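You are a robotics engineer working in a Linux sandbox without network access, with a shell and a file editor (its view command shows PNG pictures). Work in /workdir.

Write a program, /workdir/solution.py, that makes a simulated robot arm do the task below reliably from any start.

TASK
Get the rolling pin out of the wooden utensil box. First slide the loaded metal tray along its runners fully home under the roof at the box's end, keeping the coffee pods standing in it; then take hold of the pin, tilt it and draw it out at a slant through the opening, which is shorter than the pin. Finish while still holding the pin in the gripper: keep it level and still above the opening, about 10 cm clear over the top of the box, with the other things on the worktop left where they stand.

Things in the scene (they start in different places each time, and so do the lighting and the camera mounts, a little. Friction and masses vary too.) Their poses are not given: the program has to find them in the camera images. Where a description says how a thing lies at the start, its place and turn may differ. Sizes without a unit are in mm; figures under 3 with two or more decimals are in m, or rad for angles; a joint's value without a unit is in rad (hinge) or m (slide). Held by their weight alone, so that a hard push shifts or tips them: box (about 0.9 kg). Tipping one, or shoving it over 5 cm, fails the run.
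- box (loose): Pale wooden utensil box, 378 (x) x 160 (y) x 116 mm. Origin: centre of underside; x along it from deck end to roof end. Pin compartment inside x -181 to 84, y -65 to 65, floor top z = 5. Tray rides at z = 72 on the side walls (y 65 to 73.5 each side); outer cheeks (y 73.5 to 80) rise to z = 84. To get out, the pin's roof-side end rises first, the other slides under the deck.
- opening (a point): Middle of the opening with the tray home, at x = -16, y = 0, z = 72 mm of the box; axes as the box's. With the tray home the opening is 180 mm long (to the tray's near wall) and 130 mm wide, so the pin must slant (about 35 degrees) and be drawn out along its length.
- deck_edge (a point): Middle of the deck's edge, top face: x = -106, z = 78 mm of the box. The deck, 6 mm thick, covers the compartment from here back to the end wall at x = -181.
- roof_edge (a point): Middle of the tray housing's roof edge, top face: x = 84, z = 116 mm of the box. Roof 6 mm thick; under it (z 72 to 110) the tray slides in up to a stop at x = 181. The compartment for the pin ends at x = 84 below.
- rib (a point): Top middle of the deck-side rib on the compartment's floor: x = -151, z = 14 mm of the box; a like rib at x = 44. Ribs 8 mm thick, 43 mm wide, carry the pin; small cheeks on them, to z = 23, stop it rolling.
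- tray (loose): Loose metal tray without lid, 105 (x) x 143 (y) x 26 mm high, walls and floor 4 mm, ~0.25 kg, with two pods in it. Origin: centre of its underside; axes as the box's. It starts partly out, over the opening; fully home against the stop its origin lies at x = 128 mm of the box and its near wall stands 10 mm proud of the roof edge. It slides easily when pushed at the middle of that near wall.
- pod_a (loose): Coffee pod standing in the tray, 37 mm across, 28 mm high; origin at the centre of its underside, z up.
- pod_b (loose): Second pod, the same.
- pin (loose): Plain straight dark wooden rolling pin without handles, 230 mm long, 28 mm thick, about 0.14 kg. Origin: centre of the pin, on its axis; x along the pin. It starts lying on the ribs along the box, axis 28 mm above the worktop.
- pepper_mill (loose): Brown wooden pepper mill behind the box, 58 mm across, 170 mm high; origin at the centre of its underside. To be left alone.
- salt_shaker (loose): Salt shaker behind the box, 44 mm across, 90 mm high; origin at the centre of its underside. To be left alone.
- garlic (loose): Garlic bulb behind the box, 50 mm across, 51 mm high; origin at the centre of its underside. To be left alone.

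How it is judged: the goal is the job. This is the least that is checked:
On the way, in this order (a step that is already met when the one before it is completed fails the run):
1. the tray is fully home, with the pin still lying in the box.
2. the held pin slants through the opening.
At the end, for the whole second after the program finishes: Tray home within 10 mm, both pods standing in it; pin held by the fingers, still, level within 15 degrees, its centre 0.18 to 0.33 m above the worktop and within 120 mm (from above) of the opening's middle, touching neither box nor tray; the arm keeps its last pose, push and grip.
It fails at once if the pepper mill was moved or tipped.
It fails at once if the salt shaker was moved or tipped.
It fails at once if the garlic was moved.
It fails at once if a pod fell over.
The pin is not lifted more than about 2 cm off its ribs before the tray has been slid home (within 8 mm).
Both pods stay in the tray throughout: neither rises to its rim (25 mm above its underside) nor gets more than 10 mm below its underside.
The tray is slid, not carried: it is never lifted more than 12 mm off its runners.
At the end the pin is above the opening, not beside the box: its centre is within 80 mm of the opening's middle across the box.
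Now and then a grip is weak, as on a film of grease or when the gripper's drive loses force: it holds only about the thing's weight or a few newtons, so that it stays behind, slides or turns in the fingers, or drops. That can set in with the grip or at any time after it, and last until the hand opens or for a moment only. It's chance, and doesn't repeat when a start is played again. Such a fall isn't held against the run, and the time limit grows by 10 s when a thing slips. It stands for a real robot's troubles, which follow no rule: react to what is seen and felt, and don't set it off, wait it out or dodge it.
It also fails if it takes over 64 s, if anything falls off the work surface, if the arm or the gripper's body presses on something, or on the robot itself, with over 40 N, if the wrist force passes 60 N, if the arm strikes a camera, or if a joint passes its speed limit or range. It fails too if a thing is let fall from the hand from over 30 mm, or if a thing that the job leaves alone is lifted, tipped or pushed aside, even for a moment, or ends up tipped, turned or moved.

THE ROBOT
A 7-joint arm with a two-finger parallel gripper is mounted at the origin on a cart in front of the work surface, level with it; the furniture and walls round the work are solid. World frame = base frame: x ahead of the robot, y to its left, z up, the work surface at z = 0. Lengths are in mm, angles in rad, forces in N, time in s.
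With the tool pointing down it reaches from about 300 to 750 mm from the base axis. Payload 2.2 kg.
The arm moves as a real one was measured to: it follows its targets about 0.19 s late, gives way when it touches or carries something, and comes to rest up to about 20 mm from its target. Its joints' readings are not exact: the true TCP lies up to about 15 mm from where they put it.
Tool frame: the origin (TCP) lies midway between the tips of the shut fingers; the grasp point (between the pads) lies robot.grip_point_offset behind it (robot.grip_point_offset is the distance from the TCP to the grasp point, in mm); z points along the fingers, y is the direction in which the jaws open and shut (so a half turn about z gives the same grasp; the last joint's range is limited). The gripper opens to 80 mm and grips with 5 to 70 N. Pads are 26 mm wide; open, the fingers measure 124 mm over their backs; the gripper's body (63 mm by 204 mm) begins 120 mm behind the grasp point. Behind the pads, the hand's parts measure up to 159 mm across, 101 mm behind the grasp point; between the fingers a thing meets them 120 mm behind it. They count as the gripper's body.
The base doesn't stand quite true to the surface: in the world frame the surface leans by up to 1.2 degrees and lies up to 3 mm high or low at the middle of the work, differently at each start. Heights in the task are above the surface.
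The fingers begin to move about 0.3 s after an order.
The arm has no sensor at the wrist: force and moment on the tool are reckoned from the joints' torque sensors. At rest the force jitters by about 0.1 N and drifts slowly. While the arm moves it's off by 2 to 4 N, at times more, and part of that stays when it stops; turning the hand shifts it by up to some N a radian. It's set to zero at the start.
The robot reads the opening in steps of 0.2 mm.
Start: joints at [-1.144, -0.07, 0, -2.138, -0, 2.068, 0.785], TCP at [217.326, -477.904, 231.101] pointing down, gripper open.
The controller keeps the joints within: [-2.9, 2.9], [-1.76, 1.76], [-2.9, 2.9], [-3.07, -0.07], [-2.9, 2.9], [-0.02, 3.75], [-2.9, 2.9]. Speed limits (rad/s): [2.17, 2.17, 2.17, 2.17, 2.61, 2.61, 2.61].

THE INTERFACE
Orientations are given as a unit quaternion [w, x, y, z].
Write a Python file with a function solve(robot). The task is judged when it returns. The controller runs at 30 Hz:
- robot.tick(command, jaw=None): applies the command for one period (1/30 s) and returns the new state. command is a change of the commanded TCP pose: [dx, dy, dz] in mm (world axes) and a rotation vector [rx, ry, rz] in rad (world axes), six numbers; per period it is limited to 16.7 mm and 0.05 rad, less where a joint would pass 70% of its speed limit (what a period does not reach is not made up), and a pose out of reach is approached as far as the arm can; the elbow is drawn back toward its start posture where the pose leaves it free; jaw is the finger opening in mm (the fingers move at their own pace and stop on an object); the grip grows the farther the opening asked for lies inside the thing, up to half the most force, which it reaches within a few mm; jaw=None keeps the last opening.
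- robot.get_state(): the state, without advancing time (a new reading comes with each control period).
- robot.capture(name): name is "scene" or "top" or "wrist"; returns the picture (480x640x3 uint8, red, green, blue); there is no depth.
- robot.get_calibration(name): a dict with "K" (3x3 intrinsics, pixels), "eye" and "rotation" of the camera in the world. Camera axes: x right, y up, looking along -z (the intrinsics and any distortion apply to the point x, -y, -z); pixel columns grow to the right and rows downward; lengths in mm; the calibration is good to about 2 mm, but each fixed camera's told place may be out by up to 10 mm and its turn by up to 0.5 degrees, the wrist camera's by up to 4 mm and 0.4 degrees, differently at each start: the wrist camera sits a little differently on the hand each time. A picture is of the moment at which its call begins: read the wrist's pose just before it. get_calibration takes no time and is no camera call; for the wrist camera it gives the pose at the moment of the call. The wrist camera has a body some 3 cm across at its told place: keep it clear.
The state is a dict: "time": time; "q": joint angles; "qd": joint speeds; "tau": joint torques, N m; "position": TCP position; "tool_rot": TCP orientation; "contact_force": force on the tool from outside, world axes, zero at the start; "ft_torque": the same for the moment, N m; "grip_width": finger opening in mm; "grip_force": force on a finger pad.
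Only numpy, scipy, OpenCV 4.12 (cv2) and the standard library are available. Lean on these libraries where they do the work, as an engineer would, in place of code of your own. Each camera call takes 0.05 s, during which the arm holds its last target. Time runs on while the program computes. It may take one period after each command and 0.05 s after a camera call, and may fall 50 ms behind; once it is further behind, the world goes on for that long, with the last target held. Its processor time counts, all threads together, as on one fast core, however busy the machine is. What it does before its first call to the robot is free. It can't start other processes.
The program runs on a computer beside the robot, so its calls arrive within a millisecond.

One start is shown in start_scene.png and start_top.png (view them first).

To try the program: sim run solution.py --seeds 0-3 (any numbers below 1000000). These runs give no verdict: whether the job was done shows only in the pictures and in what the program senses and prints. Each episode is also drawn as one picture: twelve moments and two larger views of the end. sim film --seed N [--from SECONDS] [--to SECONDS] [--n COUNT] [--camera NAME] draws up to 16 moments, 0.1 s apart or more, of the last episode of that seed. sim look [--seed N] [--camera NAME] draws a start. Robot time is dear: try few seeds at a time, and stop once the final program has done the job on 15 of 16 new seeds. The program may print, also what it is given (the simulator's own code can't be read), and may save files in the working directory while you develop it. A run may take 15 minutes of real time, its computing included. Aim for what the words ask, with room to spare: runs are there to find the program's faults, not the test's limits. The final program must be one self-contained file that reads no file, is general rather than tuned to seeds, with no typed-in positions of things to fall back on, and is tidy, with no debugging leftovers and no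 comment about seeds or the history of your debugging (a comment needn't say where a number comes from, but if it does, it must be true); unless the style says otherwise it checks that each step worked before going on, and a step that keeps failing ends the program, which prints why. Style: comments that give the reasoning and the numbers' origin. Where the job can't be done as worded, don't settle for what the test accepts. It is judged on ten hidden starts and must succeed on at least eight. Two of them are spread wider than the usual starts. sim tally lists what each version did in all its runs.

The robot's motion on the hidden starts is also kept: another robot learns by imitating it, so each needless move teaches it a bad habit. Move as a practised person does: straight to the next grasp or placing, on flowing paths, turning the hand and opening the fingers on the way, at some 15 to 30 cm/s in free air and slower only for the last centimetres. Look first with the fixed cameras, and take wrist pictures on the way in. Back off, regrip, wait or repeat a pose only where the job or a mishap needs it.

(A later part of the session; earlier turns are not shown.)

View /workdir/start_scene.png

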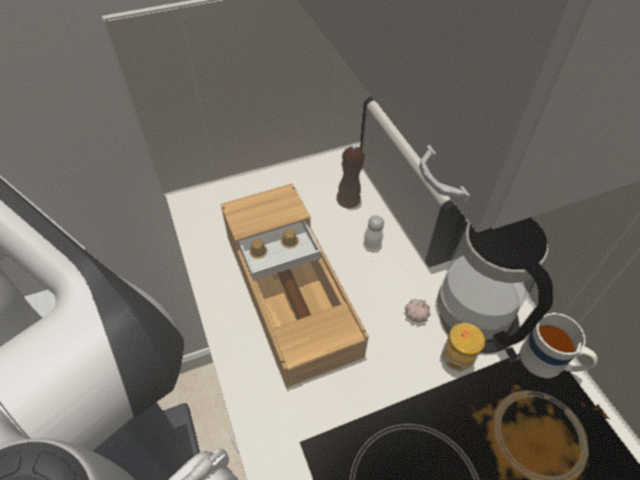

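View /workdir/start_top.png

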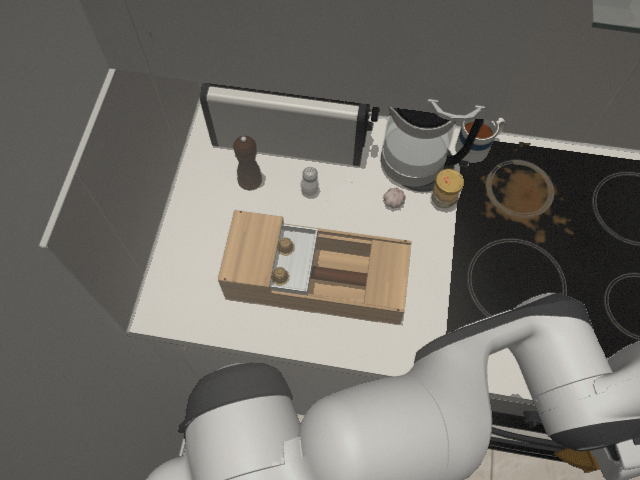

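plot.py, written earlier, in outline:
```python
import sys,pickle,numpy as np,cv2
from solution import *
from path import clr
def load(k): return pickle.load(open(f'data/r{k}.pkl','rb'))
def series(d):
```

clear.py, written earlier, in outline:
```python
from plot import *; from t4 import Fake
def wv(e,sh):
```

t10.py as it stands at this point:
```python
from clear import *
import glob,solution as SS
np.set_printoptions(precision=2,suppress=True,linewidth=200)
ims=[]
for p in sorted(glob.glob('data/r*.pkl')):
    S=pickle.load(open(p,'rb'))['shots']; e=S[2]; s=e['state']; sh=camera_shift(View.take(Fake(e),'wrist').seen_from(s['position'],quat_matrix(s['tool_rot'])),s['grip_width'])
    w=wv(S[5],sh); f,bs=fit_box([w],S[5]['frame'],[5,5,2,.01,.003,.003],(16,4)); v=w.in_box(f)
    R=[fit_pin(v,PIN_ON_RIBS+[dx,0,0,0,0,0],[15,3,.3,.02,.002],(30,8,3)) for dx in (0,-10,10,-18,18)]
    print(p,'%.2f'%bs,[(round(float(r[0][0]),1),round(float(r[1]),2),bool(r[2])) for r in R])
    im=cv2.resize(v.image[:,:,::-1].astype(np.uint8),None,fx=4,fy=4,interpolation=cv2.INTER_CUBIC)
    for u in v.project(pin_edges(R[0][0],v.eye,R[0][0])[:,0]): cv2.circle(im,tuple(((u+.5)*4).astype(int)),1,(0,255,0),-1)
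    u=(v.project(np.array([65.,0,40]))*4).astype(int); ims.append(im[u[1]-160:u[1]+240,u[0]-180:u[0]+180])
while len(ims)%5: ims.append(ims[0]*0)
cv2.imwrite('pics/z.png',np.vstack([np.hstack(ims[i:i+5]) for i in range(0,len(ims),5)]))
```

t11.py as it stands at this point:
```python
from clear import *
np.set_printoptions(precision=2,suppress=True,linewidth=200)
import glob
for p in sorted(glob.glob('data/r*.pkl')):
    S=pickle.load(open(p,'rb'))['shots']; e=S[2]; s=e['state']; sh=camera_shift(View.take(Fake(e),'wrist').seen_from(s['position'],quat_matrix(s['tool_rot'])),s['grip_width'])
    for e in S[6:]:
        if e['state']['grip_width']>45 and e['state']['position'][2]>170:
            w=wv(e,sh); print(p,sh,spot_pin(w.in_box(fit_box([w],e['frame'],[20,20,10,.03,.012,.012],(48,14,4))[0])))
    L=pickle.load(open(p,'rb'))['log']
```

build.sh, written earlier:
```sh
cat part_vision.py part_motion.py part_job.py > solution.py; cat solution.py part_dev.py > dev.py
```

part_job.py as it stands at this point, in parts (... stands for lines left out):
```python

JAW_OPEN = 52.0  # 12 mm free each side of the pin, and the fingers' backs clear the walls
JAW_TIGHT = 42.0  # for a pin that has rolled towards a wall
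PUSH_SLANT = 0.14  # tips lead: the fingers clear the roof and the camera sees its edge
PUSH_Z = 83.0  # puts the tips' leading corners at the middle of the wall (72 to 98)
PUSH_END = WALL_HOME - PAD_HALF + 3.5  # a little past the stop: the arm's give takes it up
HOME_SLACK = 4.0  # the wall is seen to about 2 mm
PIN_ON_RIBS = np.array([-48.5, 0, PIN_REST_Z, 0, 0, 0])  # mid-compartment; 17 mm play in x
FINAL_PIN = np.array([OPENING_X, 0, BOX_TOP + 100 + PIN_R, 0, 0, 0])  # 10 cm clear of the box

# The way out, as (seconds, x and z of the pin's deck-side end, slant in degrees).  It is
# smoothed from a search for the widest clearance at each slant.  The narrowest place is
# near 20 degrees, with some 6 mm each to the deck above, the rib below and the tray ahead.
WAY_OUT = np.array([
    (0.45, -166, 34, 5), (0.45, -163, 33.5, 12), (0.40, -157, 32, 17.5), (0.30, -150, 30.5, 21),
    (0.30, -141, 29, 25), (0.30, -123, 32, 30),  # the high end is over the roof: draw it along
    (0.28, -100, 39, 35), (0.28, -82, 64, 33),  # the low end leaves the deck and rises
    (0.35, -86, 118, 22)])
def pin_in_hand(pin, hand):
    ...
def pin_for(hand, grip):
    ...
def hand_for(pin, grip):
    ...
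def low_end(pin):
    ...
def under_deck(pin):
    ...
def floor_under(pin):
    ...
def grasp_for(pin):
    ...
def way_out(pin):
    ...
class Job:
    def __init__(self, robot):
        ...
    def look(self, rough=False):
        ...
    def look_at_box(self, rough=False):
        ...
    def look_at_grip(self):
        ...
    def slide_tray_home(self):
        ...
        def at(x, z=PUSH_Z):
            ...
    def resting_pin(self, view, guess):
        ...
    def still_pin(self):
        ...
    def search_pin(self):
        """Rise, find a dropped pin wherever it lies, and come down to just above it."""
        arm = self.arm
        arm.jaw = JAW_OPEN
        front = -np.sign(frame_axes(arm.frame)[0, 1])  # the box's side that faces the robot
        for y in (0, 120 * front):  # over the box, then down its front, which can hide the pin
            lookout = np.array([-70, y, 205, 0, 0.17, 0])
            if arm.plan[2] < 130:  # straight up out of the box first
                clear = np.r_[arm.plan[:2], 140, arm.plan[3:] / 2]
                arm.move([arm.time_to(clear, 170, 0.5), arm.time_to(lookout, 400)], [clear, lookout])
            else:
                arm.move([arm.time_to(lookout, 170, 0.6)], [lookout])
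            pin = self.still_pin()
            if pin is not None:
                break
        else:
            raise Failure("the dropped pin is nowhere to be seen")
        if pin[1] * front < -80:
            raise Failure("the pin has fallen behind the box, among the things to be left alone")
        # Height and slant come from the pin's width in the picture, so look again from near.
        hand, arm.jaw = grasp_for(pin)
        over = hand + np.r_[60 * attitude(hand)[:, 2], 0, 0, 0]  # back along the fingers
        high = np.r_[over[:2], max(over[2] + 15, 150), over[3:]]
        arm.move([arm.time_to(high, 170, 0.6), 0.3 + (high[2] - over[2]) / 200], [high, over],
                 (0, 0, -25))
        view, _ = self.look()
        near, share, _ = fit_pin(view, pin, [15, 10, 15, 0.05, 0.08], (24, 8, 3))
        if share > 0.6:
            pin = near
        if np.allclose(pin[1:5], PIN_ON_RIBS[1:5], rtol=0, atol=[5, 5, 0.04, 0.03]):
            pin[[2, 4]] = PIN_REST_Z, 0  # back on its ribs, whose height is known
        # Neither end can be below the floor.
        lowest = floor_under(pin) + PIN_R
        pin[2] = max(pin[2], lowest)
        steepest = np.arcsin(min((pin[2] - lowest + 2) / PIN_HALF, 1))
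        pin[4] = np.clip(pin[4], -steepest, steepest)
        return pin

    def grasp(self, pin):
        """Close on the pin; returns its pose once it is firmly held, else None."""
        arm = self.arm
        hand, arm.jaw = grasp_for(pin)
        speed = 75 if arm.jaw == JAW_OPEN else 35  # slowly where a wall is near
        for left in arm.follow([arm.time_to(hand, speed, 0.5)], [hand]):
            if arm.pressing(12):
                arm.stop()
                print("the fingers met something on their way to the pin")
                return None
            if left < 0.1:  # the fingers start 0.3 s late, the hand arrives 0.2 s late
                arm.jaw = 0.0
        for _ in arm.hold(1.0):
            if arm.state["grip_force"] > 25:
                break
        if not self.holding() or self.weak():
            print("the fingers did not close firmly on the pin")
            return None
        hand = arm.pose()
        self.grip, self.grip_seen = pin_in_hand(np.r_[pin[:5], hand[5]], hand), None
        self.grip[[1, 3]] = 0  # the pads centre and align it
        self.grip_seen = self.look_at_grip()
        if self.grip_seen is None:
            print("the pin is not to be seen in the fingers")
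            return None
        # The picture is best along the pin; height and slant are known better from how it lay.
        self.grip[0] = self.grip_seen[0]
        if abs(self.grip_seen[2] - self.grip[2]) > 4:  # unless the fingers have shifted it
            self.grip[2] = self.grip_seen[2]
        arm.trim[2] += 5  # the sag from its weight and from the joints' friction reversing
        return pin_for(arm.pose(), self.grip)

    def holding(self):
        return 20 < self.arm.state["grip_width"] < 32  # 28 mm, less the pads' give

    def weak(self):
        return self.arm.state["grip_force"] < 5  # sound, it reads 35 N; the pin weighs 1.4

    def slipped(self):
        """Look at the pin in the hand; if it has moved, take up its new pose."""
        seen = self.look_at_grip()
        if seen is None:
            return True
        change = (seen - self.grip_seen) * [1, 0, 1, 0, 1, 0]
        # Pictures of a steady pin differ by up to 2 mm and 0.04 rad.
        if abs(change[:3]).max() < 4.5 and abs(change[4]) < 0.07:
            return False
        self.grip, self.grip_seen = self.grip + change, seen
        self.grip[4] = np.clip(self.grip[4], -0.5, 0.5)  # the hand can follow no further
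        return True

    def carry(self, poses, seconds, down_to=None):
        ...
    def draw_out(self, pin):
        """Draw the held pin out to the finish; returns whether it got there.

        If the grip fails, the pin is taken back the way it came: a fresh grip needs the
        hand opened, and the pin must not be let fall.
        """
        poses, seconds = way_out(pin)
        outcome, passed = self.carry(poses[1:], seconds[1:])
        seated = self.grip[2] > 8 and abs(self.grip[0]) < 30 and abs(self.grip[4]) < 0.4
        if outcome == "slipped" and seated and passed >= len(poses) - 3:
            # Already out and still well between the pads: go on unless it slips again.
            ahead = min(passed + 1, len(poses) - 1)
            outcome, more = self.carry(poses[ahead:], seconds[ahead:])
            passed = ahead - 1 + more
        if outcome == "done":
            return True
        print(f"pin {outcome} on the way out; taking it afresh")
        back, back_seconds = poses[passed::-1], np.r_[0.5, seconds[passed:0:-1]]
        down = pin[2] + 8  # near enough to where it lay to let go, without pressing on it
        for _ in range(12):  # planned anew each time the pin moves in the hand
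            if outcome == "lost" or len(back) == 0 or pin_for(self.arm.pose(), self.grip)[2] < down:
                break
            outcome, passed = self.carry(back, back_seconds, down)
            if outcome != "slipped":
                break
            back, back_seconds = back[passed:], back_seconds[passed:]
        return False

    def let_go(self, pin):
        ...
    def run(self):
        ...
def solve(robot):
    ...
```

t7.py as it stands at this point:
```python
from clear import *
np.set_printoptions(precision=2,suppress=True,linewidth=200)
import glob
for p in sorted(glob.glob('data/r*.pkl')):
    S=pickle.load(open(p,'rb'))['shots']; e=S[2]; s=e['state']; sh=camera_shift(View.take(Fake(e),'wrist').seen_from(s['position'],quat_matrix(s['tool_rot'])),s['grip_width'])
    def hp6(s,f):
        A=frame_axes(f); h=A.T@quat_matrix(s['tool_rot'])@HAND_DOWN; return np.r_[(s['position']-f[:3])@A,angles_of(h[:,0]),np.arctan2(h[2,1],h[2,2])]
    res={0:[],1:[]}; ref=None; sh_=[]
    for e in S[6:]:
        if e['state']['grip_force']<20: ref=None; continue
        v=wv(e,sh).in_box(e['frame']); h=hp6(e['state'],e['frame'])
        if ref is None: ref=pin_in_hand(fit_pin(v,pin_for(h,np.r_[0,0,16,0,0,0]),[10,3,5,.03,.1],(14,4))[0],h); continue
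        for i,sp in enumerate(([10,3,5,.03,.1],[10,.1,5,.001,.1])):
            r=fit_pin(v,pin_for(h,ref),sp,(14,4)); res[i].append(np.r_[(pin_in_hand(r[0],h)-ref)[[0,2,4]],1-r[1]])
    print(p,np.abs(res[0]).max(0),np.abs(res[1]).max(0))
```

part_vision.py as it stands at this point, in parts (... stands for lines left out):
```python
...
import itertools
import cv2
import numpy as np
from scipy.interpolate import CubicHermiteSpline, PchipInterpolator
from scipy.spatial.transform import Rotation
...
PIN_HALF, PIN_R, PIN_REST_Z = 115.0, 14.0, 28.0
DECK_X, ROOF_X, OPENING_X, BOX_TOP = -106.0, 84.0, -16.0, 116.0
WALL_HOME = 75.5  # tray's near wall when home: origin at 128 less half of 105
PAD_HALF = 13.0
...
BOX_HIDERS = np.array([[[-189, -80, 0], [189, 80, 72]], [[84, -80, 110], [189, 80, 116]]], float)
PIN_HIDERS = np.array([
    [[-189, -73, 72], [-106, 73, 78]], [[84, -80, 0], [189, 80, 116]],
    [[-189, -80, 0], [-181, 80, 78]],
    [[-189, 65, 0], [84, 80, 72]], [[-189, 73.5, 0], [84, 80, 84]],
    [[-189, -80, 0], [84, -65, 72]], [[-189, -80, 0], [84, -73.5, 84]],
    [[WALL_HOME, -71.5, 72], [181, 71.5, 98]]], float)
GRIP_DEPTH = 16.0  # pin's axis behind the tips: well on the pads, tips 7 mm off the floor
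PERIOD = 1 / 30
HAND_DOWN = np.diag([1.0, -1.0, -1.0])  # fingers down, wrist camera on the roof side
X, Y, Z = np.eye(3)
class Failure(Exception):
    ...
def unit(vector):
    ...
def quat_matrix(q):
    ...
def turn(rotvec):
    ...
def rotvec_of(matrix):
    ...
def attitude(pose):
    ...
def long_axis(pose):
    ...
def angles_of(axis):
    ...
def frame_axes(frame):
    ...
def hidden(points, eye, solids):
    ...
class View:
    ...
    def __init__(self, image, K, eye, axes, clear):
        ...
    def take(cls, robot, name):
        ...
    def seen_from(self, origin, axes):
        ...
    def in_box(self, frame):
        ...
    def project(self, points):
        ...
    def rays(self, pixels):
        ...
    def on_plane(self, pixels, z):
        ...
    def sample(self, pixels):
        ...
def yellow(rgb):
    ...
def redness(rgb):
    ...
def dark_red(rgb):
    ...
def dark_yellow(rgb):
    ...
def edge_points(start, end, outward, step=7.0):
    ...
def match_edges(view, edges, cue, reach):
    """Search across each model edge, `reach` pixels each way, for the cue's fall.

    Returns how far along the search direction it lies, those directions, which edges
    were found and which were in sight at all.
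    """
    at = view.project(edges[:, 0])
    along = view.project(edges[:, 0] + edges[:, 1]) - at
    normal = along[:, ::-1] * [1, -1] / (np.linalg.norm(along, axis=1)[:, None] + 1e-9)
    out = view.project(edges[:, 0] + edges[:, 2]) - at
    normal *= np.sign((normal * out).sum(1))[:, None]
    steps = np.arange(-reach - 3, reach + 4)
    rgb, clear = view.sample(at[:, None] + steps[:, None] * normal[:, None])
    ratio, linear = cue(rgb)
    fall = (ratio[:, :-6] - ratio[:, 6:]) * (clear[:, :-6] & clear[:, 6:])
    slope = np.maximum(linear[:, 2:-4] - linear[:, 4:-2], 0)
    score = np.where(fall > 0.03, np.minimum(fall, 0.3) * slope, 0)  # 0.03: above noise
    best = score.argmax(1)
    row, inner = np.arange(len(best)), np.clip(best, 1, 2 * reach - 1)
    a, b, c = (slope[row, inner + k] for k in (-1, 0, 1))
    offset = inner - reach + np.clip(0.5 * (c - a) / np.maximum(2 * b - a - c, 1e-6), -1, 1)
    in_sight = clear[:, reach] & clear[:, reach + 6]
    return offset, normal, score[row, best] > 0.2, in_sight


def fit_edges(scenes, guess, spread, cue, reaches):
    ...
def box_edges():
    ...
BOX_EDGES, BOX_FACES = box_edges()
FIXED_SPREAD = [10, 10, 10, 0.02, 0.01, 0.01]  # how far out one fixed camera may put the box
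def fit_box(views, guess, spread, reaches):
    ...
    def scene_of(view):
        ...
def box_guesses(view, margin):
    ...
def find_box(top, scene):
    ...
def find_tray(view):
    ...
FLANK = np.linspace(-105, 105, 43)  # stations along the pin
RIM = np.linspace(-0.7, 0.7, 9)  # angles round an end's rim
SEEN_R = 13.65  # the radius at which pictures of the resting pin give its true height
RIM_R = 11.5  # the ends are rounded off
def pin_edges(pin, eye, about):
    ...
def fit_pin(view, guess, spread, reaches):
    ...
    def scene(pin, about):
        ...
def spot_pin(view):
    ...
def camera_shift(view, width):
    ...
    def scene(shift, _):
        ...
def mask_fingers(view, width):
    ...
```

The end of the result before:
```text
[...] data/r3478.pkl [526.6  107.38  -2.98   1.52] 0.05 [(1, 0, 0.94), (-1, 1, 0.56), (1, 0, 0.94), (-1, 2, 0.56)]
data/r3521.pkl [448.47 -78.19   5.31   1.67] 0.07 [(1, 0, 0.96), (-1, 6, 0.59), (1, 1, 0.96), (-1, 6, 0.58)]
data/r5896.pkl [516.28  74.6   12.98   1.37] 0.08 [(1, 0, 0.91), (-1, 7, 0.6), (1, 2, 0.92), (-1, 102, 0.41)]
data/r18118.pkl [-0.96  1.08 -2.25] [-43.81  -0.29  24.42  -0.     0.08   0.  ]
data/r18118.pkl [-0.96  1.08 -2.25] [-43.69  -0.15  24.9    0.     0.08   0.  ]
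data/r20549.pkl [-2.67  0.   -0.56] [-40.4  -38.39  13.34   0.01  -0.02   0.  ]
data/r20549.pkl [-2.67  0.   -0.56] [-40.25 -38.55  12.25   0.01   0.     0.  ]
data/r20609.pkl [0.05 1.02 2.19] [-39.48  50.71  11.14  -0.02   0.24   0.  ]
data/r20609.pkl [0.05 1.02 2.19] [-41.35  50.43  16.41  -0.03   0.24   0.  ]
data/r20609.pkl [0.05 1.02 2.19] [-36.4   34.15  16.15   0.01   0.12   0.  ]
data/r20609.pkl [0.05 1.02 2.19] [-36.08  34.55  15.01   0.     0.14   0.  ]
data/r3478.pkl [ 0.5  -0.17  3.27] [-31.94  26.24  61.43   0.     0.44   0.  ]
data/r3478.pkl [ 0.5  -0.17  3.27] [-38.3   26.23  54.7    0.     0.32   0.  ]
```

```bash
cd /workdir; python3 - <<'E'
def rep(a,b):
    global s
    assert s.count(a)==1,a
    s=s.replace(a,b)
s=open('part_job.py').read()
rep('''        if np.allclose(pin[1:5], PIN_ON_RIBS[1:5], rtol=0, atol=[5, 5, 0.04, 0.03]):
''','''        if np.allclose(pin[:5], PIN_ON_RIBS[:5], rtol=0, atol=[15, 5, 6, 0.04, 0.1]):
''')
rep('''        # Pictures of a steady pin differ by up to 2 mm and 0.04 rad.
        if abs(change[:3]).max() < 4.5 and abs(change[4]) < 0.07:''','''        # As light and shade move over it, a steady pin seems to shift up to 3 mm and 0.06 rad.
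        if abs(change[:3]).max() < 5 and abs(change[4]) < 0.1:''')
open('part_job.py','w').write(s)
E
sh build.sh; echo '{}' > inject.json; mkdir -p old; mv data/r*.pkl old/; sim run dev.py --seeds 10-17 | grep -v drawn
cat > t12.py <<'E'
from plot import *
import glob
np.set_printoptions(precision=1,suppress=True,linewidth=200)
for p in sorted(glob.glob('data/r*.pkl')):
    d=pickle.load(open(p,'rb')); t,M,E,F,roll=series(d); S=[e['state']['time'] for e in d['shots']]; Ff=F.copy()
    for i in range(1,len(F)): Ff[i]=Ff[i-1]+.4*(F[i]-Ff[i-1])
    def dev(a,b): m=(t>a)&(t<b); return np.linalg.norm(Ff[m]-Ff[m][0],axis=1).max()
    m=(t>S[4])&(t<S[5]); g=(t>S[5])&(t<S[6])&(M[:,2]<45)
    print(p,d['log'][-1]['frame'][:2],'%.2f'%d['log'][-1]['frame'][3],'dF',np.array([dev(0,S[3]),dev(S[4],S[5]-.7),dev(S[5],S[6]-.3),dev(S[6],99)]),'push x %.1f'%M[m,0].max(),'lat %.1f'%abs(M[g,1]).max(),'minz %.1f'%M[:,2].min(),'end',M[-1,:3],'v %.1f'%(np.linalg.norm(d['log'][-1]['position']-d['log'][-2]['position'])*30),'minF %.1f'%min(l['grip_force'] for l in d['log'] if l['time']>S[6]))
E
python3 t12.py; python3 t7.py | cut -c1-45
```

```text
seed 10: ran (13.95 s, 0.38 s of it while the program computed)
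  peaks (forces smoothed over 0.04 s; joint_speed as a share of its limit): {'wrist_N': 2.0, 'joint_speed': 0.39}
  printed:
    key 9531
      6.78 slide_tray_home 75.5 
      6.78 resting_pin [-43.59   0.12  27.99  -0.     0.     0.  ] 
      8.27 grasp [-43.06  -1.45  28.6    0.01  -0.    -0.  ] [ 1.6   0.   16.91  0.   -0.    0.  ]
      12.65 carry ('done', 10) [ 1.6   0.   16.91  0.   -0.    0.  ]
    done: the tray is home and the pin is held level over the opening
seed 11: ran (14.56 s, 0.79 s of it while the program computed)
  peaks (forces smoothed over 0.04 s; joint_speed as a share of its limit): {'wrist_N': 3.01, 'joint_speed': 0.46}
  printed:
    key 32084
      7.04 slide_tray_home 75.0 
      7.04 resting_pin [-55.99  -0.34  27.99  -0.01   0.     0.  ] 
      8.68 grasp [-53.99  -2.64  27.96   0.    -0.    -0.  ] [ 1.91  0.   16.01  0.   -0.    0.  ]
      13.07 carry ('done', 10) [ 1.91  0.   16.01  0.   -0.    0.  ]
    done: the tray is home and the pin is held level over the opening
seed 12: ran (14.12 s, 0.35 s of it while the program computed)
  peaks (forces smoothed over 0.04 s; joint_speed as a share of its limit): {'wrist_N': 2.55, 'joint_speed': 0.4}
  printed:
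    key 35487
      6.83 slide_tray_home 75.5 
      6.83 resting_pin [-50.64  -0.4   27.99  -0.    -0.     0.  ] 
      8.35 grasp [-50.01  -1.33  28.09   0.01  -0.    -0.  ] [ 1.11  0.   17.11  0.   -0.    0.  ]
      12.73 carry ('done', 10) [ 1.11  0.   17.11  0.   -0.    0.  ]
    done: the tray is home and the pin is held level over the opening
seed 13: ran (14.37 s, 0.5 s of it while the program computed)
  peaks (forces smoothed over 0.04 s; joint_speed as a share of its limit): {'wrist_N': 2.2, 'joint_speed': 0.39}
  printed:
    key 17486
      7.14 slide_tray_home 76.0 
      7.14 resting_pin [-42.01   0.07  28.    -0.     0.     0.  ] 
      8.62 grasp [-43.66  -0.94  28.34   0.    -0.    -0.  ] [-0.53  0.   17.06  0.   -0.    0.  ]
      13.01 carry ('done', 10) [-0.53  0.   17.06  0.   -0.    0.  ]
    done: the tray is home and the pin is held level over the opening
seed 14: ran (13.96 s, 0.09 s of it while the program computed)
  peaks (forces smoothed over 0.04 s; joint_speed as a share of its limit): {'wrist_N': 2.91, 'joint_speed': 0.38}
  printed:
    key 33508
      6.67 slide_tray_home 75.5 
      6.67 resting_pin [-50.54  -0.27  28.01  -0.     0.     0.  ] 
      8.18 grasp [-50.18  -0.6   28.57   0.01  -0.    -0.  ] [ 0.85  0.   16.82  0.   -0.    0.  ]
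      12.57 carry ('done', 10) [ 0.85  0.   16.82  0.   -0.    0.  ]
    done: the tray is home and the pin is held level over the opening
seed 15: ran (18.65 s, 0.05 s of it while the program computed)
  peaks (forces smoothed over 0.04 s; joint_speed as a share of its limit): {'wrist_N': 4.21, 'joint_speed': 0.4}
  printed:
    key 19842
      6.28 slide_tray_home 74.5 
      6.28 resting_pin [-58.78  -0.39  28.    -0.    -0.     0.  ] 
      7.87 grasp [-55.68  -0.7   29.05   0.    -0.    -0.  ] [ 2.96  0.   16.87  0.   -0.    0.  ]
      9.12 carry ('slipped', 2) [ 2.59  0.   10.55  0.    0.02  0.  ]
    pin slipped on the way out; taking it afresh
      9.95 carry ('slipped', 1) [ 8.97  0.   11.01  0.   -0.03  0.  ]
      10.37 carry ('slipped', 0) [ 2.9   0.   12.12  0.   -0.05  0.  ]
      11.23 carry ('done', 2) [ 2.9   0.   12.12  0.   -0.05  0.  ]
      11.92 resting_pin [-53.18  -1.53  28.03   0.01   0.     0.  ] 
      12.97 grasp [-52.47  -1.31  27.69   0.01  -0.     0.  ] [ 1.09  0.   16.56  0.   -0.    0.  ]
      17.35 carry ('done', 10) [ 1.09  0.   16.56  0.   -0.    0.  ]
    done: the tray is home and the pin is held level over the opening
seed 16: ran (13.53 s)
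  peaks (forces smoothed over 0.04 s; joint_speed as a share of its limit): {'wrist_N': 2.54, 'joint_speed': 0.41}
  printed:
    key 22538
      6.33 slide_tray_home 75.5 
      6.33 resting_pin [-48.52  -0.34  28.02  -0.     0.     0.  ] 
      7.85 grasp [-42.02  -1.58  28.34   0.01  -0.    -0.  ] [ 7.15  0.   16.34  0.   -0.    0.  ]
      12.23 carry ('done', 10) [ 7.15  0.   16.34  0.   -0.    0.  ]
    done: the tray is home and the pin is held level over the opening
seed 17: ran (13.95 s, 0.05 s of it while the program computed)
  peaks (forces smoothed over 0.04 s; joint_speed as a share of its limit): {'wrist_N': 2.94, 'joint_speed': 0.37}
  printed:
    key 8235
      6.78 slide_tray_home 76.0 
      6.78 resting_pin [-43.9   -0.14  27.99  -0.     0.     0.  ] 
      8.27 grasp [-42.99  -1.29  28.74   0.    -0.    -0.  ] [ 1.97  0.   16.8   0.   -0.    0.  ]
      12.65 carry ('done', 10) [ 1.97  0.   16.8   0.   -0.    0.  ]
    done: the tray is home and the pin is held level over the opening
8 run
data/r17486.pkl [534.3  20.9] 1.47 dF [6.5 1.9 1.3 5.4] push x 65.8 lat 3.7 minz 10.7 end [-14.8   2.2 214.6] v 3.6 minF 13.4
data/r19842.pkl [479.2 -33.6] 1.39 dF [5.  2.1 1.1 4.7] push x 66.4 lat 3.5 minz 11.0 end [-17.5   1.5 214.7] v 6.6 minF 0.0
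data/r22538.pkl [485.4  34.8] 1.51 dF [6.5 2.4 1.5 2.7] push x 66.1 lat 4.6 minz 10.2 end [-23.2   1.9 215.1] v 5.2 minF 11.9
data/r32084.pkl [484.2  48.8] 1.38 dF [2.9 2.4 1.3 4.8] push x 66.1 lat 5.8 minz 10.4 end [-19.8   0.5 214.1] v 3.3 minF 35.0
data/r33508.pkl [469.1  65.1] 1.71 dF [1.7 2.3 1.4 3.8] push x 65.9 lat 1.6 minz 11.1 end [-16.9   0.8 213.8] v 8.5 minF 35.0
data/r35487.pkl [458.8 -23.6] 1.44 dF [2.2 1.8 1.7 3.9] push x 65.7 lat 3.1 minz 10.7 end [-18.5   1.3 213.9] v 5.7 minF 35.0
data/r8235.pkl [513.3 -11.3] 1.51 dF [3.4 2.3 1.2 5.9] push x 65.8 lat 1.1 minz 11.1 end [-17.1   1.4 214.2] v 6.5 minF 35.0
data/r9531.pkl [531.3   1.8] 1.43 dF [3.8 2.5 1.3 3.4] push x 65.8 lat 3.2 minz 10.9 end [-16.7   1.9 214.5] v 2.8 minF 10.9
data/r17486.pkl [1.18 3.24 0.04 0.04] [1.19 4
data/r19842.pkl [1.31 0.94 0.01 0.14] [1.33 0
data/r22538.pkl [7.73 3.4  0.06 0.18] [7.73 3
data/r32084.pkl [0.48 0.48 0.01 0.  ] [0.62 0
data/r33508.pkl [0.19 0.45 0.01 0.  ] [0.3  0
data/r35487.pkl [0.24 0.99 0.01 0.02] [0.36 0
data/r8235.pkl [0.35 1.21 0.01 0.02] [0.38 0.
data/r9531.pkl [1.52 3.   0.01 0.  ] [1.39 2.
```

```bash
cd /workdir; cat > t13.py <<'E'
from clear import *
import glob
np.set_printoptions(precision=2,suppress=True,linewidth=200)
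def hp6(s,f):
    A=frame_axes(f); h=A.T@quat_matrix(s['tool_rot'])@HAND_DOWN; return np.r_[(s['position']-f[:3])@A,angles_of(h[:,0]),np.arctan2(h[2,1],h[2,2])]
for k in (17486,19842,22538,9531,32084):
    d=load(k); S=d['shots']; L=d['log']; t=np.array([l['time'] for l in L]); print(k,'first tick %.2f'%t[0],'gaps',[(round(float(a),2),round(float(b),2)) for a,b in zip(t,np.diff(t)) if b>.09])
    last=0;o=[]
    for l in L:
        if l['time']>S[6]['state']['time']-.1 and abs(l['grip_force']-last)>2: o.append((round(l['time'],2),round(l['grip_force'],1),round(l['grip_width'],1))); last=l['grip_force']
    print('  ',o)
    e=S[2]; s=e['state']; sh=camera_shift(View.take(Fake(e),'wrist').seen_from(s['position'],quat_matrix(s['tool_rot'])),s['grip_width'])
    g=np.r_[0,0,16,0,0,0.]
    for e in S[6:18]:
        if k==32084: break
        h=hp6(e['state'],e['frame']); v=wv(e,sh).in_box(e['frame']); r=fit_pin(v,pin_for(h,g),[10,3,5,.03,.1],(30,14,4)); g=pin_in_hand(r[0],h); print('    %.2f'%e['state']['time'],g[[0,2,4]],'%.2f'%r[1],r[2])
E
python3 t13.py; python3 t10.py
```

View /workdir/pics/z.png

```text
17486 first tick 0.57 gaps [(3.47, 0.14)]
   [(8.54, 6.4, 26.4), (8.57, 35.0, 25.0), (9.62, 21.3, 24.5), (9.66, 15.0, 25.2), (9.79, 36.0, 24.1)]
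    8.57 [-0.54 16.73  0.02] 1.00 True
    8.99 [-0.34 16.87  0.01] 1.00 True
    9.41 [-0.17 16.91  0.  ] 1.00 True
    9.82 [-1.17 14.35 -0.02] 1.00 True
    10.24 [-1.02 13.19 -0.01] 1.00 True
    10.66 [-1.03 12.53 -0.  ] 0.96 True
    11.07 [-1.7  12.72 -0.  ] 1.00 True
    11.49 [-1.37 12.6  -0.01] 1.00 True
    11.91 [-1.48 12.31 -0.01] 1.00 True
    12.32 [-1.53 12.67 -0.01] 1.00 True
    12.74 [-1.56 12.23  0.  ] 1.00 True
    12.96 [-1.58 11.84  0.01] 1.00 True
19842 first tick 0.23 gaps []
   [(7.78, 6.4, 26.4), (7.82, 35.0, 25.0), (8.2, 21.8, 24.5), (8.23, 15.7, 25.2), (8.38, 35.1, 23.8), (11.57, 14.9, 25.0), (11.6, 1.9, 27.2), (12.88, 6.4, 26.4), (12.92, 35.1, 23.8)]
    7.82 [ 2.99 16.18  0.01] 0.98 True
    8.23 [ 2.92 16.02  0.  ] 0.98 True
    8.65 [ 2.86 12.54 -0.05] 1.00 True
    9.07 [ 3.87 11.68 -0.04] 0.87 False
    9.48 [ 2.54 11.69 -0.04] 1.00 True
    9.90 [ 9.22 11.22 -0.03] 0.89 True
    10.32 [ 2.93 11.84 -0.04] 1.00 True
    10.73 [ 2.29 11.87 -0.04] 1.00 True
    11.15 [ 2.34 11.85 -0.04] 1.00 True
    11.87 [ 4.69 11.99 -0.05] 1.00 True
    12.92 [ 1.32 16.96  0.  ] 0.98 True
    13.33 [ 1.12 17.4   0.  ] 0.98 True
22538 first tick 0.18 gaps []
   [(7.77, 6.4, 26.4), (7.8, 35.0, 25.0), (8.72, 11.9, 25.5), (8.75, 35.0, 23.6)]
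    7.80 [ 7.96 16.33  0.01] 0.98 True
    8.22 [ 7.62 16.5   0.  ] 0.97 True
    8.63 [ 8.25 16.73 -0.  ] 1.00 True
    9.05 [ 7.82 14.09 -0.05] 0.94 True
    9.47 [ 6.74 13.49 -0.04] 1.00 True
    9.88 [ 6.8  13.27 -0.03] 1.00 True
    10.30 [ 6.79 13.62 -0.05] 1.00 True
    10.72 [ 7.39 13.75 -0.06] 1.00 True
    11.13 [ 7.58 13.84 -0.07] 1.00 True
    11.55 [ 7.32 13.67 -0.06] 1.00 True
    11.97 [ 7.18 13.45 -0.06] 1.00 True
    12.18 [ 7.1  13.25 -0.05] 1.00 True
9531 first tick 0.57 gaps []
   [(8.18, 6.4, 26.4), (8.22, 35.0, 25.0), (11.22, 11.2, 25.7), (11.28, 35.0, 23.6)]
    8.22 [ 1.63 15.71  0.01] 1.00 True
    8.63 [ 1.79 15.42  0.01] 1.00 True
    9.05 [ 1.94 15.41  0.01] 1.00 True
    9.47 [ 1.72 15.41  0.01] 1.00 True
    9.88 [ 1.55 15.43  0.01] 1.00 True
    10.30 [ 1.68 15.39  0.01] 1.00 True
    10.72 [ 1.73 15.32  0.01] 1.00 True
    11.13 [ 1.89 15.15  0.01] 1.00 True
    11.55 [ 0.2  13.26  0.  ] 1.00 True
    11.97 [ 0.15 13.08  0.01] 1.00 True
    12.38 [ 0.21 12.44  0.02] 1.00 True
    12.60 [ 0.24 12.24  0.02] 1.00 True
32084 first tick 0.56 gaps [(3.36, 0.22), (8.54, 0.17)]
   [(8.51, 6.4, 26.4), (8.54, 35.0, 25.0)]
data/r17486.pkl 0.93 [(-42.0, 0.97, True), (-42.1, 0.97, True), (-42.0, 0.97, True), (-66.5, 0.89, False), (-30.5, 0.95, False)]
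data/r19842.pkl 0.83 [(-58.8, 1.0, True), (-58.8, 1.0, True), (-58.8, 1.0, True), (-58.8, 1.0, True), (-30.5, 0.88, False)]
data/r22538.pkl 0.86 [(-48.5, 0.99, False), (-58.5, 0.88, False), (-38.5, 0.99, False), (-66.5, 0.87, False), (-30.5, 0.94, False)]
data/r32084.pkl 0.91 [(-56.0, 1.0, True), (-56.0, 1.0, True), (-38.6, 0.92, False), (-56.0, 1.0, True), (-30.6, 0.89, False)]
data/r33508.pkl 0.91 [(-50.5, 1.0, True), (-50.6, 1.0, True), (-38.5, 0.95, False), (-50.6, 1.0, True), (-30.5, 0.93, False)]
data/r35487.pkl 0.87 [(-50.6, 1.0, True), (-50.6, 1.0, True), (-50.6, 1.0, True), (-50.7, 1.0, True), (-30.5, 0.9, False)]
data/r8235.pkl 0.85 [(-43.9, 0.98, True), (-43.9, 0.98, True), (-43.9, 0.98, True), (-66.5, 0.89, False), (-30.5, 0.94, False)]
data/r9531.pkl 0.88 [(-43.6, 1.0, True), (-43.6, 1.0, True), (-43.6, 1.0, True), (-43.6, 1.0, True), (-30.5, 0.95, False)]
```

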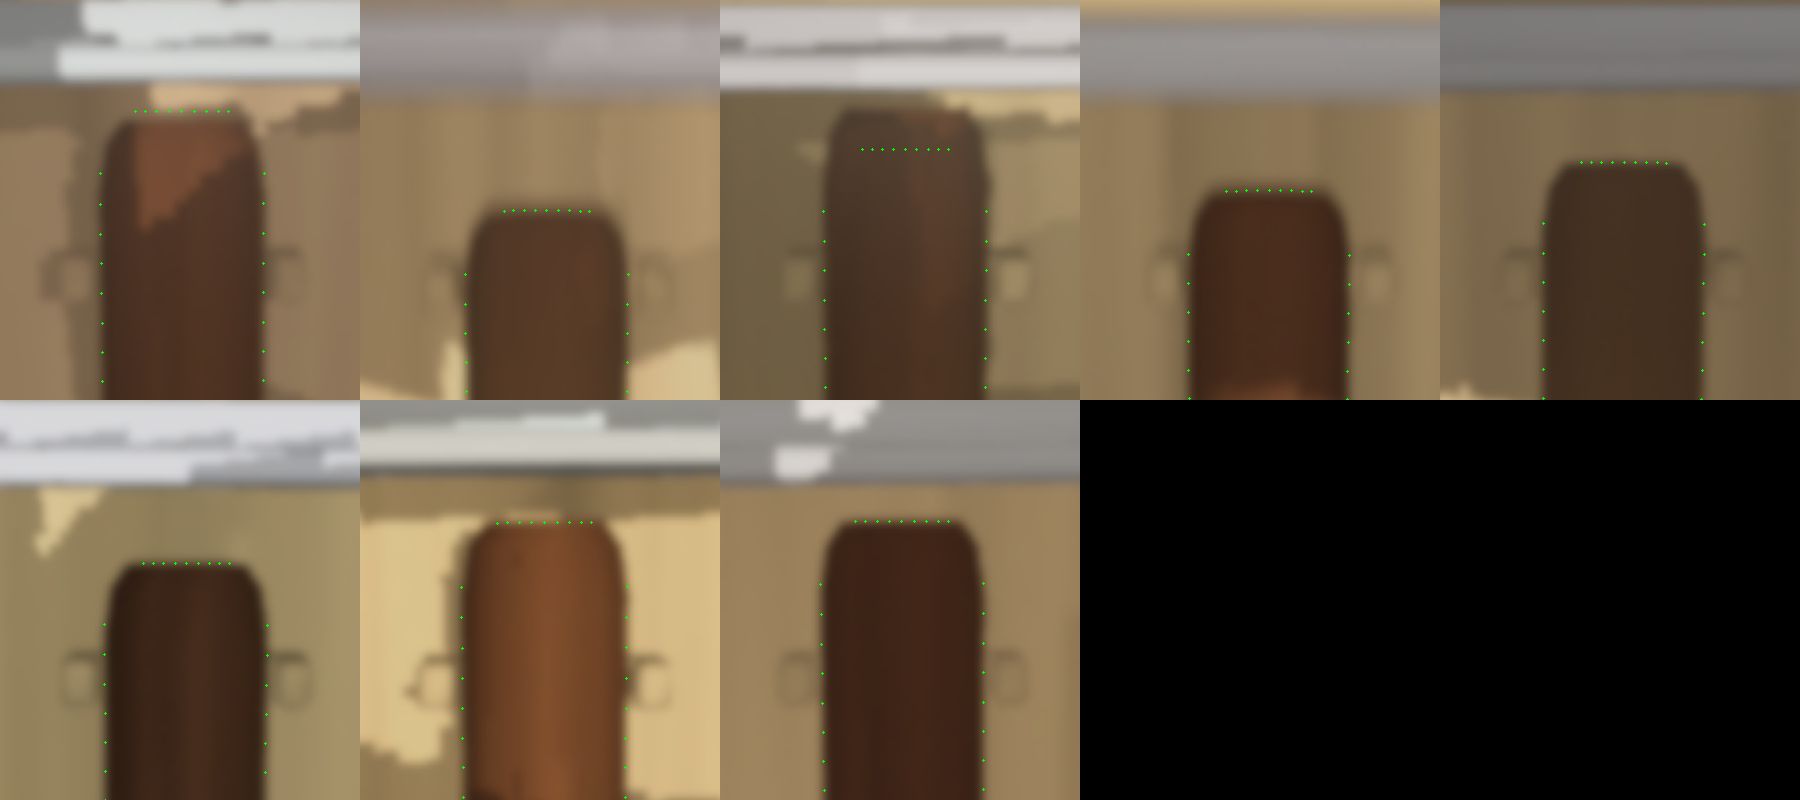

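```bash
cd /workdir; python3 - <<'E'
def rep(a,b):
    global s
    assert s.count(a)==1,a
    s=s.replace(a,b)
s=open('part_vision.py').read()
rep('''    best = score.argmax(1)
''','''    best = score.argmax(1)
    if cue is dark_red:  # nothing on the pin looks like its edge, so take the innermost
        peak = (score[:, :-1] >= score[:, 1:]) & (score[:, :-1] > 0.2)
        peak &= score[:, :-1] > 0.2 * score.max(1, keepdims=True)
        best = np.where(peak.any(1), peak.argmax(1), best)
''')
open('part_vision.py','w').write(s)
s=open('part_job.py').read()
a=s.index('    def slipped('); b=s.index('        if outcome == "done":')
s=s[:a]+'''    def slipped(self, felt):
        """Look at the pin in the hand; if it has moved, take up its new pose.

        As light and shade move over it, a steady pin seems to shift by up to 3 mm and 0.06
        rad, so small shifts are believed only if the grip was `felt` to give.
        """
        seen = self.look_at_grip()
        if seen is None:
            return True
        change = (seen - self.grip_seen) * [1, 0, 1, 0, 1, 0]
        slide, swing = (1.5, 0.03) if felt else (5.0, 0.1)
        if abs(change[:3]).max() < slide and abs(change[4]) < swing:
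            return False
        self.grip, self.grip_seen = self.grip + change, seen
        self.grip[4] = np.clip(self.grip[4], -0.5, 0.5)  # the hand can follow no further
        return True

    def carry(self, poses, seconds, down_to=None):
        """Take the pin through the poses, watching the grip.

        When it is being set down, `down_to` is the height at which to stop, and a weak grip
        is no news.  Returns how many of the poses were passed, after one of "done", "lost",
        "blocked", "loose" (no force), "slipping" and "shifted" (but firmly held again).
        """
        arm = self.arm
        seconds = np.r_[max(seconds[0], 0.4), seconds[1:], 0.35]  # the last: the hand's lag
        hands = [hand_for(pose, self.grip) for pose in (*poses, poses[-1])]
        looked = firm = touched = arm.time
        gave = False
        for left in arm.follow(seconds, hands):
            passed = min(int((np.cumsum(seconds) <= seconds.sum() - left).sum()), len(poses))
            force = arm.state["grip_force"]
            firm = arm.time if force > GRIP_LOOSE else firm
            touched = arm.time if force > 0.1 else touched
            if not self.holding() or arm.time - touched > 0.2:
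                return "lost", passed
            if arm.pressing(15):
                arm.stop()
                return "blocked", passed
            if down_to is not None and pin_for(arm.pose(), self.grip)[2] < down_to:
                break
            loose = down_to is None and arm.time - firm > 0.25
            regained, gave = gave and force > GRIP_FIRM, force <= GRIP_FIRM
            if loose or regained or arm.time - looked > 0.35 or left == 0:
                if self.slipped(regained) or loose:
                    return "loose" if loose else "shifted" if regained else "slipping", passed
                looked = arm.time
        return "done", len(poses)

    def draw_out(self, pin):
        """Draw the held pin out to the finish; returns whether it got there.

        If the grip fails, the pin is taken back the way it came: a fresh grip needs the
        hand opened, and the pin must not be let fall.
        """
        poses, seconds = way_out(pin)
        outcome, passed = self.carry(poses[1:], seconds[1:])
        # Go on, once, with a pin still well between the pads if the grip has come back or
        # the pin is all but out.
        seated = self.grip[2] > 7 and abs(self.grip[0]) < 30 and abs(self.grip[4]) < 0.4
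        if seated and (outcome == "shifted" or outcome == "slipping" and passed >= len(poses) - 3):
            print("the pin has moved in the fingers; going on with its new pose")
            ahead = min(passed + 1, len(poses) - 1)
            outcome, more = self.carry(poses[ahead:], seconds[ahead:])
            passed = ahead - 1 + more
'''+s[b:]
rep('''            if outcome != "slipped":''','''            if outcome not in ("slipping", "shifted"):''')
rep('''    def weak(self):
        return self.arm.state["grip_force"] < 5  # sound, it reads 35 N; the pin weighs 1.4

''','')
rep("or self.weak():",'or arm.state["grip_force"] < GRIP_LOOSE:')
rep('arm.state["grip_force"] > 25','arm.state["grip_force"] > GRIP_FIRM')
rep("PIN_ON_RIBS =","GRIP_FIRM, GRIP_LOOSE = 25.0, 5.0  # N on a pad: a sound grip reads 35, the pin weighs 1.4\nPIN_ON_RIBS =")
open('part_job.py','w').write(s)
E
sh build.sh; python3 t13.py | grep -v gaps | cut -c1-60 | head -42; cp -n old/*.pkl data/; python3 t10.py | cut -c1-75;  python3 t7.py | cut -c1-42; python3 t11.py
```

```text
   [(8.54, 6.4, 26.4), (8.57, 35.0, 25.0), (9.62, 21.3, 24.5
    8.57 [-0.54 16.73  0.02] 1.00 True
    8.99 [-0.34 16.87  0.01] 1.00 True
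    9.41 [-0.17 16.91  0.  ] 1.00 True
    9.82 [-1.17 14.35 -0.02] 1.00 True
    10.24 [-1.02 13.19 -0.01] 1.00 True
    10.66 [-1.03 12.53 -0.  ] 0.96 True
    11.07 [-1.7  12.72 -0.  ] 1.00 True
    11.49 [-1.37 12.6  -0.01] 1.00 True
    11.91 [-1.48 12.31 -0.01] 1.00 True
    12.32 [-1.53 12.67 -0.01] 1.00 True
    12.74 [-1.56 12.23  0.  ] 1.00 True
    12.96 [-1.58 11.84  0.01] 1.00 True
   [(7.78, 6.4, 26.4), (7.82, 35.0, 25.0), (8.2, 21.8, 24.5)
    7.82 [ 2.99 16.18  0.01] 0.98 True
    8.23 [ 2.92 16.02  0.  ] 0.98 True
    8.65 [ 2.86 12.54 -0.05] 1.00 True
    9.07 [ 2.71 11.84 -0.04] 0.91 True
    9.48 [ 2.53 11.69 -0.03] 1.00 True
    9.90 [ 9.1  11.21 -0.03] 0.91 True
    10.32 [ 2.92 11.84 -0.04] 1.00 True
    10.73 [ 2.28 11.87 -0.04] 1.00 True
    11.15 [ 2.34 11.84 -0.04] 1.00 True
    11.87 [ 4.69 11.99 -0.05] 1.00 True
    12.92 [ 1.31 16.95  0.  ] 0.98 True
    13.33 [ 1.12 17.41  0.  ] 0.98 True
   [(7.77, 6.4, 26.4), (7.8, 35.0, 25.0), (8.72, 11.9, 25.5)
    7.80 [ 7.96 16.33  0.01] 0.98 True
    8.22 [ 7.62 16.5   0.  ] 0.97 True
    8.63 [ 8.25 16.73 -0.  ] 1.00 True
    9.05 [ 7.82 14.09 -0.05] 0.94 True
    9.47 [ 6.74 13.49 -0.04] 1.00 True
    9.88 [ 6.8  13.27 -0.03] 1.00 True
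    10.30 [ 6.79 13.62 -0.05] 1.00 True
    10.72 [ 7.39 13.75 -0.06] 1.00 True
    11.13 [ 7.58 13.84 -0.07] 1.00 True
    11.55 [ 7.32 13.67 -0.06] 1.00 True
    11.97 [ 7.18 13.45 -0.06] 1.00 True
    12.18 [ 7.1  13.25 -0.05] 1.00 True
   [(8.18, 6.4, 26.4), (8.22, 35.0, 25.0), (11.22, 11.2, 25.
    8.22 [ 1.63 15.71  0.01] 1.00 True
    8.63 [ 1.79 15.42  0.01] 1.00 True
data/r11184.pkl 0.86 [(-47.4, 1.0, True), (-47.4, 1.0, True), (-47.4, 1.0, 
data/r13292.pkl 0.86 [(-44.1, 1.0, True), (-44.1, 1.0, True), (-44.1, 1.0, 
data/r14486.pkl 0.81 [(-50.0, 1.0, True), (-50.0, 1.0, True), (-38.5, 0.95,
data/r17486.pkl 0.93 [(-42.0, 0.97, True), (-42.1, 0.97, True), (-42.0, 0.9
data/r18118.pkl 0.96 [(-41.2, 0.99, True), (-41.2, 0.99, True), (-41.2, 0.9
data/r19842.pkl 0.83 [(-58.8, 1.0, True), (-58.8, 1.0, True), (-58.8, 1.0, 
data/r20549.pkl 0.81 [(-42.2, 1.0, True), (-42.2, 1.0, True), (-42.1, 1.0, 
data/r20609.pkl 0.87 [(-45.2, 1.0, True), (-45.2, 1.0, True), (-45.2, 1.0, 
data/r21264.pkl 1.00 [(-52.1, 1.0, True), (-52.1, 1.0, True), (-52.1, 1.0, 
data/r22538.pkl 0.86 [(-41.6, 0.99, True), (-41.6, 0.99, True), (-38.5, 0.9
data/r32084.pkl 0.91 [(-56.0, 1.0, True), (-56.0, 1.0, True), (-38.6, 0.92,
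data/r33508.pkl 0.91 [(-50.5, 1.0, True), (-50.6, 1.0, True), (-38.5, 0.95,
data/r3478.pkl 0.99 [(-43.5, 1.0, True), (-43.5, 1.0, True), (-43.5, 1.0, T
data/r3521.pkl 0.95 [(-41.9, 0.98, True), (-41.9, 0.98, True), (-41.8, 0.98
data/r35487.pkl 0.87 [(-50.6, 1.0, True), (-50.6, 1.0, True), (-50.6, 1.0, 
data/r5896.pkl 0.87 [(-44.8, 1.0, True), (-44.8, 1.0, True), (-38.5, 0.97, 
data/r8235.pkl 0.85 [(-43.9, 0.98, True), (-43.9, 0.98, True), (-43.9, 0.98
data/r9531.pkl 0.88 [(-43.6, 1.0, True), (-43.6, 1.0, True), (-43.6, 1.0, T
data/r11184.pkl [0.48 1.01 0.02 0.02] [0.4
data/r13292.pkl [0.24 0.88 0.01 0.08] [2.6
data/r14486.pkl [1.46 1.85 0.02 0.14] [1.3
data/r17486.pkl [1.18 3.24 0.04 0.04] [1.1
data/r18118.pkl [0.82 1.59 0.01 0.08] [0.7
data/r19842.pkl [0.5  0.94 0.01 0.14] [0.4
data/r20549.pkl [2.18 3.24 0.05 0.14] [2.1
data/r20609.pkl [2.24 4.68 0.09 0.03] [1.8
data/r21264.pkl [1.71 1.37 0.06 0.18] [0.4
data/r22538.pkl [7.35 3.4  0.06 0.18] [7.3
data/r32084.pkl [0.48 0.48 0.01 0.  ] [0.6
data/r33508.pkl [0.19 0.45 0.01 0.  ] [0.3
data/r3478.pkl [0.44 0.77 0.02 0.11] [1.  
data/r3521.pkl [0.3  0.52 0.02 0.07] [0.39
data/r35487.pkl [0.24 0.99 0.01 0.02] [0.3
data/r5896.pkl [0.33 1.21 0.01 0.  ] [0.36
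data/r8235.pkl [0.35 1.21 0.01 0.02] [0.38
data/r9531.pkl [1.52 3.   0.01 0.  ] [1.39
data/r18118.pkl [-0.96  1.08 -2.25] [-43.81  -0.29  24.42  -0.     0.08   0.  ]
data/r18118.pkl [-0.96  1.08 -2.25] [-43.69  -0.15  24.9    0.     0.08   0.  ]
data/r20549.pkl [-2.67  0.   -0.56] [-40.4  -38.39  13.34   0.01  -0.02   0.  ]
data/r20549.pkl [-2.67  0.   -0.56] [-40.25 -38.55  12.25   0.01   0.     0.  ]
data/r20609.pkl [0.05 1.02 2.19] [-39.48  50.71  11.14  -0.02   0.24   0.  ]
data/r20609.pkl [0.05 1.02 2.19] [-41.35  50.43  16.41  -0.03   0.24   0.  ]
data/r20609.pkl [0.05 1.02 2.19] [-36.4   34.15  16.15   0.01   0.12   0.  ]
data/r20609.pkl [0.05 1.02 2.19] [-36.08  34.55  15.01   0.     0.14   0.  ]
data/r3478.pkl [ 0.5  -0.17  3.27] [-31.94  26.24  61.43   0.     0.44   0.  ]
data/r3478.pkl [ 0.5  -0.17  3.27] [-38.29  26.23  54.74   0.     0.32   0.  ]
```

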